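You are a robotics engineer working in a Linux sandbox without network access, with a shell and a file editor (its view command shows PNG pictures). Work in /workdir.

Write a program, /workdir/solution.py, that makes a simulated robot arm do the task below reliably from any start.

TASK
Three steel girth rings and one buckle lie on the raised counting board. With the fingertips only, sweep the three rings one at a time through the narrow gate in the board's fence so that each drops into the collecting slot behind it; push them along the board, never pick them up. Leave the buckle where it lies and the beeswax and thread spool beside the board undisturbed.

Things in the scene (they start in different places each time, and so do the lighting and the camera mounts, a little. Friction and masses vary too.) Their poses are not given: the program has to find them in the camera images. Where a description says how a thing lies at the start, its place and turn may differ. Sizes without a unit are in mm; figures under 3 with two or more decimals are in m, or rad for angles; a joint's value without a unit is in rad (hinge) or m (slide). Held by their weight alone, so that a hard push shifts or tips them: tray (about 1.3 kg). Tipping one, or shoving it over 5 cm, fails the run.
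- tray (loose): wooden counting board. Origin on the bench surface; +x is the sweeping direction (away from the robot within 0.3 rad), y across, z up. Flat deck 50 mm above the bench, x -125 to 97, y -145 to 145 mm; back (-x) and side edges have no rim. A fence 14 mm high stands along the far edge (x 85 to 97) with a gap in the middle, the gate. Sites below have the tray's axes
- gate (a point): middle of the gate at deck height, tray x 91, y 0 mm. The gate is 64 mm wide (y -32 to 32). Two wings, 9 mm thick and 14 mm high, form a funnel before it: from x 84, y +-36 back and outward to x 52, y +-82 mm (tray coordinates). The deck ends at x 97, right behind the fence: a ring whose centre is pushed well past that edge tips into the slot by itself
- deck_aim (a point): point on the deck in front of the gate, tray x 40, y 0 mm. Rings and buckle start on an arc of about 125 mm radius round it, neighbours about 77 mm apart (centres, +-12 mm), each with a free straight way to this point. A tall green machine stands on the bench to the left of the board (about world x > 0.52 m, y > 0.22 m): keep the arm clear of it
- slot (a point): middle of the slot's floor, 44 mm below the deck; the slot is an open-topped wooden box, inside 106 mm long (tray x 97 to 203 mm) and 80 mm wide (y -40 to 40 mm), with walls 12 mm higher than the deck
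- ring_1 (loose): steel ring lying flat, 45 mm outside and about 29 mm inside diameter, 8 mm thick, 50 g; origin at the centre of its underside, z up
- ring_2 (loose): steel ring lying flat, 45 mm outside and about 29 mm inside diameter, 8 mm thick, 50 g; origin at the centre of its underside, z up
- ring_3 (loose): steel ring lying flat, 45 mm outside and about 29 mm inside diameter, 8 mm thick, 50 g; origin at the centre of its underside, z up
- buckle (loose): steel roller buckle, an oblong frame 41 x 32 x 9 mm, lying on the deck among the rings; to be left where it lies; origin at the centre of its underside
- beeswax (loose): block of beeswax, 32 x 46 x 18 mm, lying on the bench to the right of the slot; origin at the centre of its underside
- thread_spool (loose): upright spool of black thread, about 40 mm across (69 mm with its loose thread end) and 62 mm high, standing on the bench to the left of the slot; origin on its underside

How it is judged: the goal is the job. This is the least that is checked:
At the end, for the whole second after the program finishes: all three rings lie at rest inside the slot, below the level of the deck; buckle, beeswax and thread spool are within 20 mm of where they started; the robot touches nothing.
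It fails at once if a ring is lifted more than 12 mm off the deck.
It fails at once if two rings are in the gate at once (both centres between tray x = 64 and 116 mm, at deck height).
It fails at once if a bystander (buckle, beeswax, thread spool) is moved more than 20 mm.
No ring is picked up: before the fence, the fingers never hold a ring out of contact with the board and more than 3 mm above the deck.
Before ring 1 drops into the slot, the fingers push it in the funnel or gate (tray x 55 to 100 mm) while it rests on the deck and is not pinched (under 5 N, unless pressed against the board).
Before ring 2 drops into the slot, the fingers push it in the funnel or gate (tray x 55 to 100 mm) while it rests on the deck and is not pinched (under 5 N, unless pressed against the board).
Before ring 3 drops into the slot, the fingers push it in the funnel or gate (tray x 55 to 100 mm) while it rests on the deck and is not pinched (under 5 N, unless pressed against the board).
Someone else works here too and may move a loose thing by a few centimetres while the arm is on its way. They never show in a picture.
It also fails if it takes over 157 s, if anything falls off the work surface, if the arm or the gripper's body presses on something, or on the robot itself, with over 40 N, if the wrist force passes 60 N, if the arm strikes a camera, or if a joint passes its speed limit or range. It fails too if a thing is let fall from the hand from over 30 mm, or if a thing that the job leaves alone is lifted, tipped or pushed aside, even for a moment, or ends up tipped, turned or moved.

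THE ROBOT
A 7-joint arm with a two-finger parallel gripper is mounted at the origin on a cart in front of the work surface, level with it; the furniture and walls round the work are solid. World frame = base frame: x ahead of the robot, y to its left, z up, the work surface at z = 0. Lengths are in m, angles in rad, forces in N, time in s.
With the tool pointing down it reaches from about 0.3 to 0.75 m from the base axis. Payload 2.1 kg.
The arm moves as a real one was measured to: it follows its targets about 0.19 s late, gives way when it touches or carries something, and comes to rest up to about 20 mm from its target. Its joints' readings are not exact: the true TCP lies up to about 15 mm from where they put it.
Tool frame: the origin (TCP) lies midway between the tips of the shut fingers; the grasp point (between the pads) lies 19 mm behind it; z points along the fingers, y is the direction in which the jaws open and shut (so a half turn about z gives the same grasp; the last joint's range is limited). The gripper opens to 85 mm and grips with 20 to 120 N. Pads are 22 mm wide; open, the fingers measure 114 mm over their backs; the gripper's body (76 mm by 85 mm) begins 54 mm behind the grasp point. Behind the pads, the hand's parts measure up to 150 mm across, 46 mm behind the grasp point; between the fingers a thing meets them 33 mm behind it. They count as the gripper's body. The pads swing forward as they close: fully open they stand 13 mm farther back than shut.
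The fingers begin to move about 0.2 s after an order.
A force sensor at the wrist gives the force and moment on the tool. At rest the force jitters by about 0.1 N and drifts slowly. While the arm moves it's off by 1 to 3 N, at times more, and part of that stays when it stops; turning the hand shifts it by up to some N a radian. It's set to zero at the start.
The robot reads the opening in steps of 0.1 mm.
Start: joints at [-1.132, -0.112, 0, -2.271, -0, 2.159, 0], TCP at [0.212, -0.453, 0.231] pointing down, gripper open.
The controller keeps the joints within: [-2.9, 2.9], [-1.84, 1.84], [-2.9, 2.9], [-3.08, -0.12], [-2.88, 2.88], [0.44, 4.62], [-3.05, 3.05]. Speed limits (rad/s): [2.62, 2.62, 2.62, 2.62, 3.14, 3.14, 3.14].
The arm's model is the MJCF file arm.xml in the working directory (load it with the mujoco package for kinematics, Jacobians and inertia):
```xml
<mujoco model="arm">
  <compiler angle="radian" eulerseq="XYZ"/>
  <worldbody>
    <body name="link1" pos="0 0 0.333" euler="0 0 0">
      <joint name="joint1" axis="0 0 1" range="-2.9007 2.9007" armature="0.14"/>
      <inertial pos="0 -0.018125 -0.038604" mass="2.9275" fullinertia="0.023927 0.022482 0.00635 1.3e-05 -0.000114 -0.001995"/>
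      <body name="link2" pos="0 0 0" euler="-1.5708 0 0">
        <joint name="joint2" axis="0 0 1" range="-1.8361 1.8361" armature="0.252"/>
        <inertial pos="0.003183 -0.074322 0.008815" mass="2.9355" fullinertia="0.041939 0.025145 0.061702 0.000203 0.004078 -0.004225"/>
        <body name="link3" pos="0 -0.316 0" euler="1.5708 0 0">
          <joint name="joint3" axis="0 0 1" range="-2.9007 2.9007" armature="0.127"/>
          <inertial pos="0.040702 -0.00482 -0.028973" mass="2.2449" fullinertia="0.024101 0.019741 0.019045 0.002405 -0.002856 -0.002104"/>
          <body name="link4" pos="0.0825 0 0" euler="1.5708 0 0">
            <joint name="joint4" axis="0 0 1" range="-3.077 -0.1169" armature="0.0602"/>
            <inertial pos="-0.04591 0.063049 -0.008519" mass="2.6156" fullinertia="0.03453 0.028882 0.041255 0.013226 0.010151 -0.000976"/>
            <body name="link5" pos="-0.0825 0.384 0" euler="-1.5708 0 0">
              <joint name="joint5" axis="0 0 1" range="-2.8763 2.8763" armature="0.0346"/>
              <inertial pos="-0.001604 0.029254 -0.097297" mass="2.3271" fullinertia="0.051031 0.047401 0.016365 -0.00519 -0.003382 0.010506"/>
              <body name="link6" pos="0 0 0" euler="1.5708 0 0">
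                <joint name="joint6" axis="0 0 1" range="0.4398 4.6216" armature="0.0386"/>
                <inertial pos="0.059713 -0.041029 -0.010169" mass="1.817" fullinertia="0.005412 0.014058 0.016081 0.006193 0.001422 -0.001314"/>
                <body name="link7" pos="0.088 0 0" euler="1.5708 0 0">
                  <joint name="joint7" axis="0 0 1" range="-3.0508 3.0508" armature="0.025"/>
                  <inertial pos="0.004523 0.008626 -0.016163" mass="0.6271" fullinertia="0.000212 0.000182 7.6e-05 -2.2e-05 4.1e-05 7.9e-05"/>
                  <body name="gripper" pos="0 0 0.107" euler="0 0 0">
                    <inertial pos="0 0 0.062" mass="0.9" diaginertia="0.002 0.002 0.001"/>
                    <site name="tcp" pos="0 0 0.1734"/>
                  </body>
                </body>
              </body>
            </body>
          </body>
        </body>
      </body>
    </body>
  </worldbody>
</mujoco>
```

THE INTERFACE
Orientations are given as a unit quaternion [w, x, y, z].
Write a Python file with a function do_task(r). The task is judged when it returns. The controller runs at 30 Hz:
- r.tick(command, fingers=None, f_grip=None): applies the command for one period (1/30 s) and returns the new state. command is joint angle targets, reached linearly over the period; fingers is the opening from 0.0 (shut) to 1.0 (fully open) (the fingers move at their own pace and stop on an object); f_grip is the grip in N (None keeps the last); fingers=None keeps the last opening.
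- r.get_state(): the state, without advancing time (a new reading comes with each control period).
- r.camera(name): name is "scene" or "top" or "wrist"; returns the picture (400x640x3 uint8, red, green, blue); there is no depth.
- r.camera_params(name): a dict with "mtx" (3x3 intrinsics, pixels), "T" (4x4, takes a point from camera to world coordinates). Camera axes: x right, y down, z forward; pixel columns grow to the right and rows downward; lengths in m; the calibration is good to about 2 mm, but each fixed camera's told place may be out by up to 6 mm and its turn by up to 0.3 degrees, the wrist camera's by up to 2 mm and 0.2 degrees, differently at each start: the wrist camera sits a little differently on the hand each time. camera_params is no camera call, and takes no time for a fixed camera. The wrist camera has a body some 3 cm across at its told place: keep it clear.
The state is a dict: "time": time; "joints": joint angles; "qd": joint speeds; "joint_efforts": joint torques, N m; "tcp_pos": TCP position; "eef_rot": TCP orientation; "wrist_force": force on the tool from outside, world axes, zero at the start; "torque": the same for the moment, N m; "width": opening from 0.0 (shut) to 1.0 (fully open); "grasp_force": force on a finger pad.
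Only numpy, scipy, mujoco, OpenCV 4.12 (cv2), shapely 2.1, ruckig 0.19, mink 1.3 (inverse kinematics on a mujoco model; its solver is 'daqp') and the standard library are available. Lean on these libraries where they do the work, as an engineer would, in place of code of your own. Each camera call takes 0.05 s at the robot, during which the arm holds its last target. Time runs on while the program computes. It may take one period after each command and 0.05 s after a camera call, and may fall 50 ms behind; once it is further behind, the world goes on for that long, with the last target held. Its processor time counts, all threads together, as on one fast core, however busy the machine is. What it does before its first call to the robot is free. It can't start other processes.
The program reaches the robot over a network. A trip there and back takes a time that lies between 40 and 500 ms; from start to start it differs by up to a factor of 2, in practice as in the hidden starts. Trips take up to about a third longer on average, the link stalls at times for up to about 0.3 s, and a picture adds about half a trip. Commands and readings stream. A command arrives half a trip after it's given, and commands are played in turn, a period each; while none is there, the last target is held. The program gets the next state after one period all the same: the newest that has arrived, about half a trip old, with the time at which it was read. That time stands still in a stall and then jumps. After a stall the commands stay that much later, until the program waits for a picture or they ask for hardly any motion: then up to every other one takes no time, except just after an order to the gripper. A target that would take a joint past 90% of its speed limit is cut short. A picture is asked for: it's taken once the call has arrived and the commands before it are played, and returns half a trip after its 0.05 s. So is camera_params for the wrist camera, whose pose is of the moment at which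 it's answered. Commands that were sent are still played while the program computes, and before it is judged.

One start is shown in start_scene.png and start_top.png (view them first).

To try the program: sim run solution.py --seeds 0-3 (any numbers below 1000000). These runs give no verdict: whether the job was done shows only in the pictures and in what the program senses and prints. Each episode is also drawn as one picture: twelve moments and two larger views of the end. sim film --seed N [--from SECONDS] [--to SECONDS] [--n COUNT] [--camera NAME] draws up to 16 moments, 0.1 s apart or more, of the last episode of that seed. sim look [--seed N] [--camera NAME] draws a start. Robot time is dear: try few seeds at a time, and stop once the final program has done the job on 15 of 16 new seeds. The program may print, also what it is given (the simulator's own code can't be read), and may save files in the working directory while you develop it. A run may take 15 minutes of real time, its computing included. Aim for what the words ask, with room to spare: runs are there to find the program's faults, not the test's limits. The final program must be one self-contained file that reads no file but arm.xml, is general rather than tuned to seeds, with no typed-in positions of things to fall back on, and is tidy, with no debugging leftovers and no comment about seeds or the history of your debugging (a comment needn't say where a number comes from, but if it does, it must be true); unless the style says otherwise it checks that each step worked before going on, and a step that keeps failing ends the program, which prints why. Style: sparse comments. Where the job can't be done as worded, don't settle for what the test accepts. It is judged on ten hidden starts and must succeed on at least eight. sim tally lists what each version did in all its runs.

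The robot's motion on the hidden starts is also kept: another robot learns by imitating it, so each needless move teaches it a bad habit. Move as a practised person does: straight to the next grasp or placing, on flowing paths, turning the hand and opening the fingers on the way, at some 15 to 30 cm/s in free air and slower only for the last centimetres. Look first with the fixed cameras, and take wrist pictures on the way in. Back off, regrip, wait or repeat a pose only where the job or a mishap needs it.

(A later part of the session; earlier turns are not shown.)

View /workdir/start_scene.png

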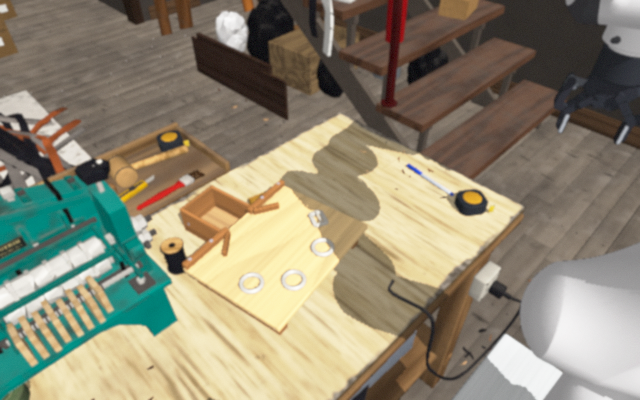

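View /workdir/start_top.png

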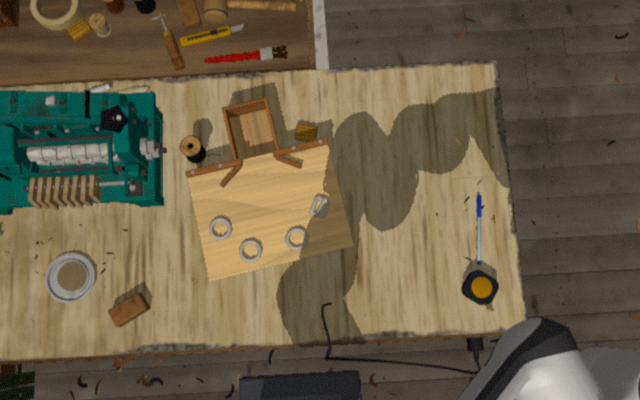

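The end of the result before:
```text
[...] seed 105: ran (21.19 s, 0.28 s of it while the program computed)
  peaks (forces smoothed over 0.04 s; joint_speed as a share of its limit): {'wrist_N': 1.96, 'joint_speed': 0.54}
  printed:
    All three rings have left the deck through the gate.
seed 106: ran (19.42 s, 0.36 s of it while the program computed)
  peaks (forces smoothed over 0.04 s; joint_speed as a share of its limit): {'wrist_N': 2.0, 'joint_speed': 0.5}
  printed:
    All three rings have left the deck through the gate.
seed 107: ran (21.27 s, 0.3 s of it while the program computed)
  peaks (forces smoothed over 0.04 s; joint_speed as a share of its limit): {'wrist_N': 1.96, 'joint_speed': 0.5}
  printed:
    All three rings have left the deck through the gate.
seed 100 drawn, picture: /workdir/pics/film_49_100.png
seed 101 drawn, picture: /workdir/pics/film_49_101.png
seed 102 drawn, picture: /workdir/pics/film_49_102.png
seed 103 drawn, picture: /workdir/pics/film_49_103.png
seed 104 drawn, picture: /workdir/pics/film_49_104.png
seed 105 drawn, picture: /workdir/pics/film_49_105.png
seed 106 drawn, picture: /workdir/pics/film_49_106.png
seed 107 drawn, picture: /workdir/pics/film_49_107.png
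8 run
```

```bash
cd /workdir; sim run solution.py --seeds 108-115 | grep -v picture; cat > m.py <<'E'
import cv2,glob,numpy as np
F=[glob.glob(f'pics/film_*_{s}.png')[-1] for s in range(100,116)];W=[];D=[]
for f in F:
    im=cv2.imread(f);w=cv2.resize(im[675:,:600],(480,360));cv2.putText(w,f[-7:-4],(5,350),0,.7,(0,255,255),2);W.append(w)
    a,b=im[:225,:300],im[450:675,900:];c=(slice(75,215),slice(55,245));D.append(cv2.resize(np.hstack([a[c],b[c]]),None,fx=1.3,fy=1.3,interpolation=cv2.INTER_CUBIC))
g=lambda I:np.vstack([np.hstack(I[i:i+4]) for i in range(0,16,4)])
cv2.imwrite('m_w.png',g(W));cv2.imwrite('p.png',g(D))
E
python m.py
```

View /workdir/m_w.png

View /workdir/p.png

```text
seed 108: ran (23.72 s, 0.41 s of it while the program computed)
  peaks (forces smoothed over 0.04 s; joint_speed as a share of its limit): {'wrist_N': 2.01, 'joint_speed': 0.54}
  printed:
    All three rings have left the deck through the gate.
seed 109: ran (21.55 s, 0.3 s of it while the program computed)
  peaks (forces smoothed over 0.04 s; joint_speed as a share of its limit): {'wrist_N': 2.0, 'joint_speed': 0.53}
  printed:
    All three rings have left the deck through the gate.
seed 110: ran (20.9 s, 0.41 s of it while the program computed)
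  peaks (forces smoothed over 0.04 s; joint_speed as a share of its limit): {'wrist_N': 2.02, 'joint_speed': 0.5}
  printed:
    All three rings have left the deck through the gate.
seed 111: ran (20.43 s, 0.33 s of it while the program computed)
  peaks (forces smoothed over 0.04 s; joint_speed as a share of its limit): {'wrist_N': 1.98, 'joint_speed': 0.54}
  printed:
    All three rings have left the deck through the gate.
seed 112: ran (20.27 s, 0.37 s of it while the program computed)
  peaks (forces smoothed over 0.04 s; joint_speed as a share of its limit): {'wrist_N': 2.05, 'joint_speed': 0.48}
  printed:
    All three rings have left the deck through the gate.
seed 113: ran (19.11 s, 0.3 s of it while the program computed)
  peaks (forces smoothed over 0.04 s; joint_speed as a share of its limit): {'wrist_N': 1.95, 'joint_speed': 0.53}
  printed:
    All three rings have left the deck through the gate.
seed 114: ran (19.98 s, 0.38 s of it while the program computed)
  peaks (forces smoothed over 0.04 s; joint_speed as a share of its limit): {'wrist_N': 2.03, 'joint_speed': 0.54}
  printed:
    All three rings have left the deck through the gate.
seed 115: ran (18.76 s, 0.35 s of it while the program computed)
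  peaks (forces smoothed over 0.04 s; joint_speed as a share of its limit): {'wrist_N': 2.12, 'joint_speed': 0.47}
  printed:
    All three rings have left the deck through the gate.
8 run
```

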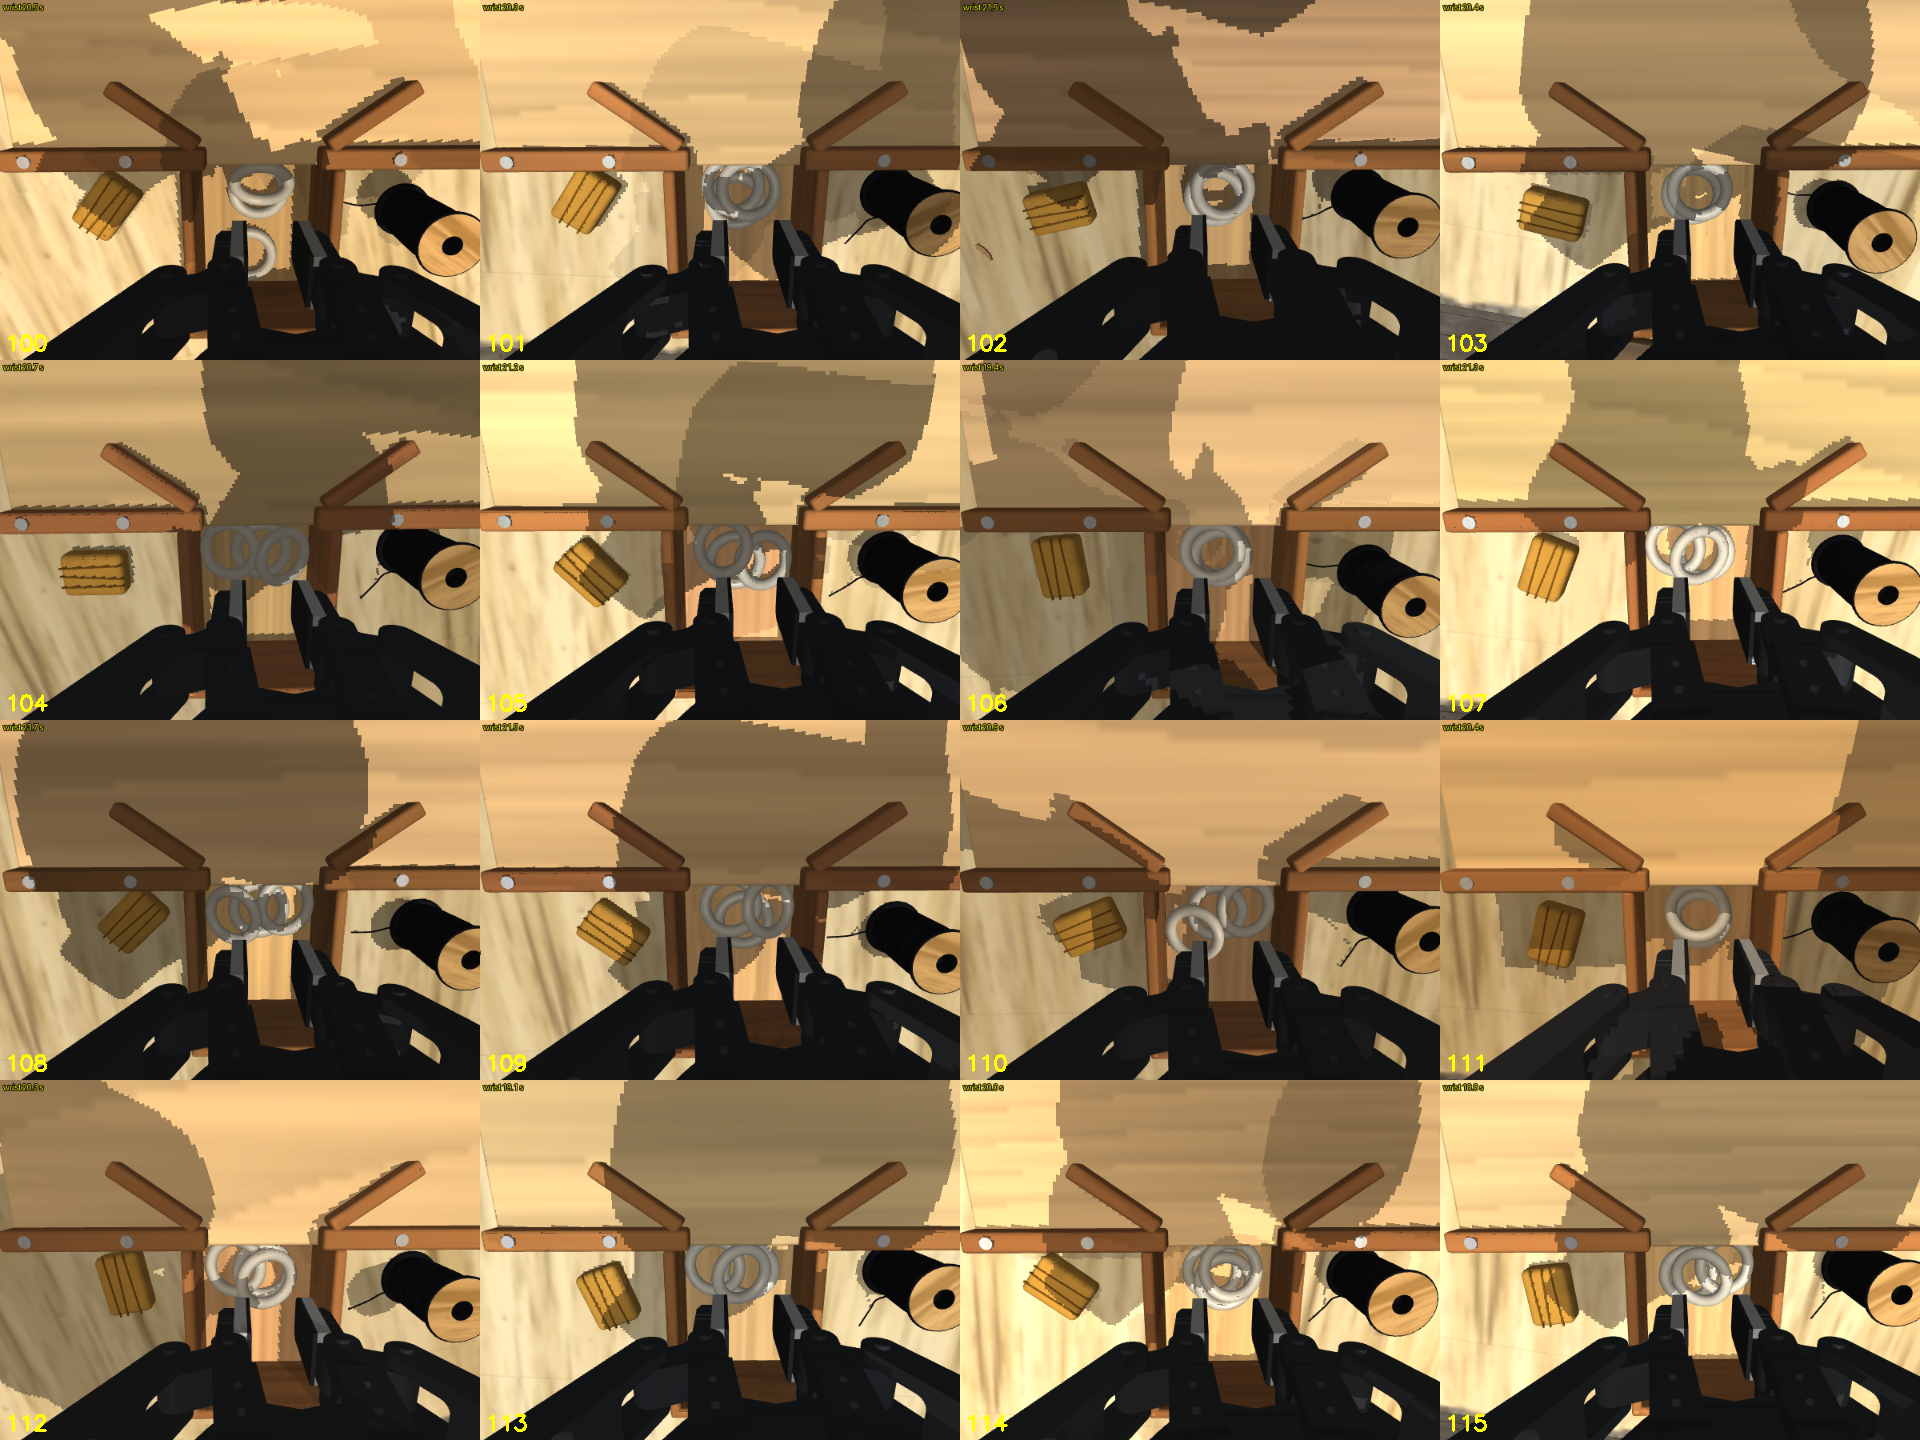

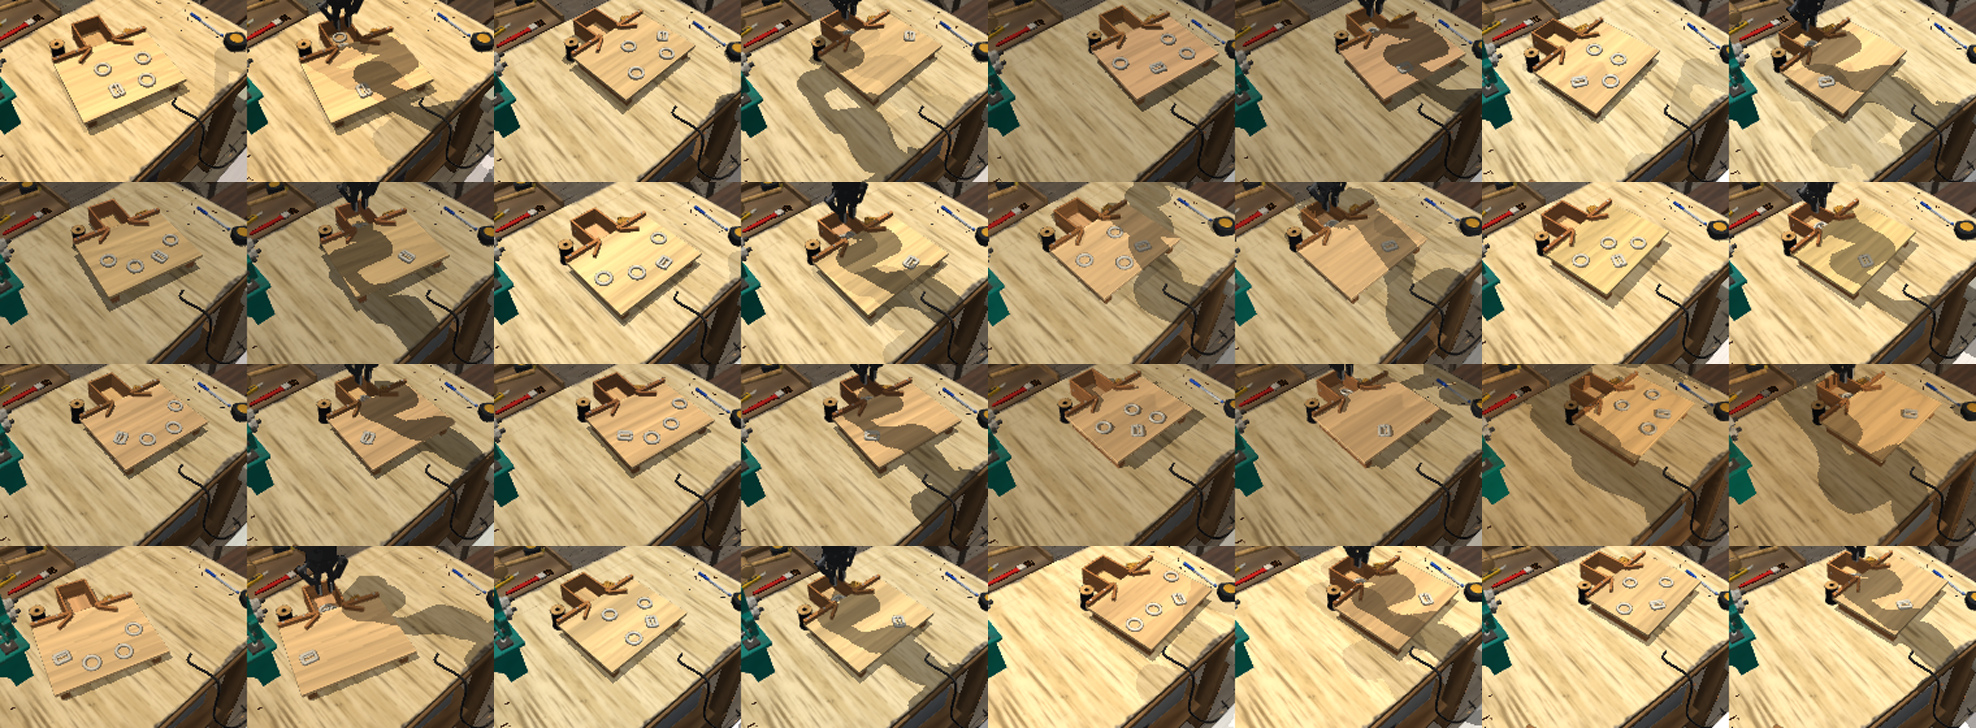

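```bash
cd /workdir; mkdir -p /tmp/dev; for f in *; do case $f in solution.py|arm.xml|start_*|pics) ;; *) mv $f /tmp/dev/;; esac; done; ls; sed -n '18,60p;300,450p' solution.py; sim tally | tail -8
```

```text
arm.xml
pics
solution.py
start_scene.png
start_top.png
cv2.setNumThreads(1)
DT = 1 / 30
UP = np.array([0, 0, 1.0, 0])

# Board and pieces; a bar is (inner end, outer end, width)
DECK_HEIGHT, BAR_HEIGHT = 0.050, 0.014
DECK = shapely.box(-0.125, -0.145, 0.097, 0.145)
FENCE = [((0.091, s * 0.032), (0.091, s * 0.145), 0.012) for s in (1, -1)]
WINGS = [((0.084, s * 0.036), (0.052, s * 0.082), 0.009) for s in (1, -1)]
SLOT_WALLS = [((0.097, s * 0.043), (0.206, s * 0.043), 0.006) for s in (1, -1)]
BAR_SHAPES = [shapely.LineString([a, b]).buffer(w / 2, cap_style="flat")
              for a, b, w in FENCE + WINGS + SLOT_WALLS]
BARRIER = shapely.union_all(BAR_SHAPES)
DECK_GRID = np.moveaxis(np.indices((260, 330)), 0, -1) * 0.001 + [-0.145, -0.165]
OPEN_DECK = shapely.contains_xy(DECK.buffer(-0.004) - BARRIER.buffer(0.009), *np.moveaxis(DECK_GRID, -1, 0))
RING_COUNT, RING_RADIUS, RING_THICKNESS = 3, 0.0225, 0.008
BUCKLE_HALF_SIZE = np.array([0.0205, 0.016])

# World coordinates
SEARCH_CENTRE, SEARCH_REACH = np.array([0.53, -0.05, DECK_HEIGHT, 0]), 0.27
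MACHINE_DEPTH = 0.04  # measuring to a shrunken keep-out zone also grades how deep a point is in it
MACHINE_CORE = shapely.box(0.52, 0.22, 1.5, 1.0).buffer(-MACHINE_DEPTH)

# Hand and motion
GAP, FULL_OPENING = 0.022, 0.085
PAD_HALF_WIDTH, PAD_THICKNESS, KNUCKLE_OUT, CAMERA_BEHIND = 0.011, 0.010, 0.055, 0.067
CRADLE = PAD_HALF_WIDTH + np.sqrt(RING_RADIUS**2 - (GAP / 2)**2)  # TCP to ring centre
RUN_UP = 0.013
SWEEP_HEIGHT, CLEAR_HEIGHT, LOOK_HEIGHT = 0.004, 0.045, 0.170
FREE_SPEED, LANDING_SPEED, SWEEP_SPEED, EXIT_SPEED, TURN_SPEED = 0.27, 0.05, 0.12, 0.17, 1.3
FORCE_LIMIT = 8.0
MAX_MISSES = 3

# The arm's calibration: true minus read joint angles, then springs, dampers and friction
JOINT_OFFSET = np.array([12.4, 8.6, -9.6, 5.8, 18.8, -17.9, -4.5]) / 1000
JOINT_K = np.diag([40, 30, 50, 25, 35, 25, 10])
JOINT_D = np.diag([4.9, 7.0, 5.1, 5.9, 2.9, 2.0, 1.05])
FLANGE_K = np.diag([400] * 3 + [15] * 3)
FLANGE_D = np.diag([40] * 3 + [2.1] * 3)
FRICTION = np.array([0.77, 0.58, 0, 0.92, 0, 0.77, 0.44])
FRICTION_PER_LOAD = np.array([0, 0.015, 0, 0, 0, 0, 0])
BIAS = np.array([0, -1.38, 0, -0.90, 0, -0.02, 0.04])
BIAS_PER_LOAD = np.array([0, 0.023, 0, 0.076, 0, 0, 0])
        if value < 0.33:
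            break
        rings.append(centre)
        steel[np.linalg.norm(DECK_GRID - centre, axis=-1) < RING_RADIUS + 0.002] = 0
    value, centre = peak(annulus_mean(0, 22, 0.7)(steel))
    if value < 0.3:
        return rings, None
    near = (np.linalg.norm(DECK_GRID - centre, axis=-1) < 0.030) & seen
    points, weights = DECK_GRID[near], steel[near]
    centre = np.average(points, axis=0, weights=weights)
    outlines = [buckle_outline(centre, angle) for angle in np.arange(0, np.pi, 0.13)]
    return rings, max(outlines, key=lambda outline: weights @ shapely.contains_xy(outline, *points.T))


def ring_route(ring, turn, lead_in, lead_out):
    """The ring's centres on a curve to the gate and through it, and the hand's track (x, y, yaw)."""
    mouth = np.array([max(0.070, ring[0] + 0.010), 0.0])
    aim = mouth - [min(0.030, 0.5 * (mouth[0] - ring[0])), 0]
    heading = np.arctan2(*(aim - ring)[::-1]) + turn
    span = np.linalg.norm(mouth - ring)
    curve = bezier(ring, ring + lead_in * span * unit(heading), mouth - [lead_out * span, 0], mouth)
    centres = np.vstack([curve, np.linspace(mouth, [0.125, 0], 9)[1:]])
    tangents = np.gradient(centres, axis=0)
    yaws = np.unwrap(np.arctan2(tangents[:, 1], tangents[:, 0]))
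    track = np.c_[centres - CRADLE * unit(yaws), yaws]
    return centres, np.vstack([track[0] - np.r_[RUN_UP * unit(yaws[0]), 0], track])


def crowding(board, centres, track, other_rings, buckle):
    """Penalty for the room that ring and hand lack along a route; infinite if it is blocked."""
    hand, ahead, across = track[:, :2], unit(track[:, 2]), unit(track[:, 2] + np.pi / 2)
    pads = np.vstack([hand + x * ahead + y * (GAP + PAD_THICKNESS) / 2 * across
                      for x in (-0.006, 0.006) for y in (-1, 1)])
    ring_way, pad_way = shapely.multipoints(centres), shapely.multipoints(pads)

    def room(shape):
        # A ring that already lies close to a thing is free as long as it gets no closer
        closest = shape.distance(ring_way)
        closing = closest < shape.distance(shapely.Point(centres[0])) - 0.0005
        return min(closest - RING_RADIUS if closing else np.inf, shape.distance(pad_way) - 0.007)

    to_buckle, to_bars = room(buckle), room(BARRIER)
    if to_buckle < 0.003 or to_bars < -0.005:
        return np.inf
    bulges = np.vstack([hand - CAMERA_BEHIND * ahead, hand + KNUCKLE_OUT * across, hand - KNUCKLE_OUT * across])
    bulges = apply(pose_matrix(board), np.c_[bulges, np.zeros(len(bulges))])[:, :2]
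    to_machine = MACHINE_CORE.distance(shapely.multipoints(bulges)) - MACHINE_DEPTH
    lacks = [(3, 0.018 - to_buckle), (3, 0.008 - to_bars), (0.5, 0.015 - to_machine),
             (0.1, DECK.distance(shapely.Point(hand[0])) - 0.005)]
    lacks += [(1, 0.012 - room(shapely.Point(ring).buffer(RING_RADIUS, quad_segs=4))) for ring in other_rings]
    return 1000 * sum(weight * max(0, lack)**2 for weight, lack in lacks)


def plan_sweep(board, rings, buckle):
    """The hand's track for the ring that has the shortest, straightest way with room to spare."""
    routes = []
    for i, *shape in product(range(len(rings)), np.linspace(-1.2, 1.2, 13), (0.3, 0.6), (0.25, 0.5)):
        centres, track = ring_route(rings[i], *shape)
        steps = np.diff(track, axis=0)
        effort = np.linalg.norm(steps[:, :2], axis=1).sum() + 0.03 * abs(steps[:, 2]).sum()
        if abs(track[:, 2]).max() < 1.8:
            routes.append((effort, centres, track, rings[:i] + rings[i + 1:]))
    best_cost, best = np.inf, None
    for effort, centres, track, others in sorted(routes, key=lambda route: route[0]):
        if effort >= best_cost:
            break
        cost = effort + crowding(board, centres, track, others, buckle)
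        if cost < best_cost:
            best_cost, best = cost, track
    if best is None:
        raise Failure("no ring has a way to the gate that is clear of buckle and fence")
    return best


class Sweeper:
    def __init__(self, r):
        self.r = r
        self.arm = Arm(r)
        self.cameras = {name: r.camera_params(name) for name in ("top", "scene", "wrist")}
        state = r.get_state()
        hand = matrix(state["tcp_pos"], Rotation.from_quat(state["eef_rot"], scalar_first=True).as_matrix())
        self.wrist_mount = np.linalg.inv(hand) @ self.cameras["wrist"]["T"]
        self.board = self.scene_board = self.buckle = None
        self.rings = []

    def locate(self, name, guess, reach, turn):
        """A picture, and the board's pose according to that camera (None if not found)."""
        on_hand = name == "wrist"
        guess = guess if on_hand else np.r_[guess[:2], DECK_HEIGHT, guess[3]]
        for _ in range(2):
            image = self.r.camera(name)
            hand = self.arm.hand_at_rest()
            T = hand @ self.wrist_mount if on_hand else self.cameras[name]["T"]
            view = View(image, self.cameras[name]["mtx"], T, hand)
            board = fit_board(view, match_board(view, guess, reach, turn), height_free=on_hand)
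            if board is not None:
                break
        return view, board

    def note_pieces(self, view, board, tolerance=0.0):
        """Update the pieces; one seen within tolerance of a known place keeps that place."""
        rings, buckle = find_pieces(view, board)
        self.rings = [next((known for known in self.rings if np.linalg.norm(known - ring) < tolerance), ring)
                      for ring in rings]
        if buckle and not (self.buckle and self.buckle.centroid.distance(buckle.centroid) < tolerance):
            self.buckle = buckle

    def first_look(self):
        view, self.board = self.locate("top", SEARCH_CENTRE, SEARCH_REACH, 0.4)
        if self.board is None:
            raise Failure("the board was not found in the top picture")
        self.note_pieces(view, self.board)
        _, self.scene_board = self.locate("scene", self.board, 0.03, 0.04)

    def close_look(self, least_rings):
        """Measure board and pieces from the hand, which cancels most of the error in the joint readings."""
        for attempt in range(3):
            self.arm.follow((to_world(self.board, [0.030, 0, LOOK_HEIGHT + 0.035 * attempt, 0]), FREE_SPEED))
            view, board = self.locate("wrist", self.board, 0.06, 0.2)
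            if board is None:
                continue
            self.note_pieces(view, board)
            shift = np.linalg.norm(board[:2] - self.board[:2])
            # The calibrated arm gives height better than the camera, which only bounds it
            self.board = np.r_[board[:2], np.clip(DECK_HEIGHT, board[2] - 0.004, board[2] + 0.004), board[3]]
            if shift < 0.03 and len(self.rings) >= least_rings and self.buckle is not None:
                return
        raise Failure(f"the wrist camera did not find the board, the buckle and {least_rings} ring(s)")

    def scene_shows(self, count):
        """Whether the scene camera sees the board where it was, with this many rings left on it."""
        view, board = self.locate("scene", self.board, 0.045, 0)
        before, self.scene_board = self.scene_board, board
        if board is None or before is None or abs((board - before) * [1, 1, 0, 0.15]).max() > 0.005:
            return False
        self.note_pieces(view, board, tolerance=0.006)
        return len(self.rings) == count

    def sweep(self, track, height):
        """Land behind the ring, push it through the gate and rise. Returns False if something blocks."""
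        # The tips sag with speed when the link stalls, so they ride higher for the brisk exit
        brisk = np.interp(track[:, 0], [0.020, 0.045], [0, 1])
        level = to_world(self.board, np.c_[track[:, :2], height + 0.001 * brisk, track[:, 2]])
        start, hover = self.arm.pose, level[0] + 0.020 * UP
        approach = bezier(start, start + (hover - start) * [0.5, 0.5, 0.2, 0.6], hover + 0.025 * UP, hover)
        if self.arm.follow((approach, np.interp(np.arange(len(approach)), [20, 29], [FREE_SPEED, 0.10])),
                           (level[0] + 0.008 * UP, 0.08),
                           (level[:2], LANDING_SPEED),
                           (level[2:], SWEEP_SPEED + (EXIT_SPEED - SWEEP_SPEED) * brisk[2:]),
                           (to_world(self.board, [0.120, 0, CLEAR_HEIGHT, 0]), EXIT_SPEED),
                           force_limit=FORCE_LIMIT):
version 1, grab.py: 8 runs, on seeds 0-7; peak wrist force 0 N, highest fall 0 mm, largest shift of a thing to be left alone 0 mm
version 2, exp1.py: 3 runs, on seeds 0-2; peak wrist force 2 N, highest fall 0 mm, largest shift of a thing to be left alone 0 mm
version 3, exp2.py: 8 runs, on seeds 3-10; peak wrist force 4 N, highest fall 0 mm, largest shift of a thing to be left alone 0 mm
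version 4, test.py: 4 runs, on seeds 0-3; peak wrist force 7 N, highest fall 14 mm, largest shift of a thing to be left alone 0 mm
version 5, test.py: 6 runs, on seeds 4-9; peak wrist force 8 N, highest fall 14 mm, largest shift of a thing to be left alone 0 mm
version 6, test.py: 8 runs, on seeds 10-17; peak wrist force 11 N, highest fall 17 mm, largest shift of a thing to be left alone 3 mm
version 7, test.py: 4 runs, on seeds 18-21; peak wrist force 10 N, highest fall 14 mm, largest shift of a thing to be left alone 0 mm
version 8, solution.py as it stands: 16 runs, on seeds 100-115; peak wrist force 2 N, highest fall 15 mm, largest shift of a thing to be left alone 0 mm
```

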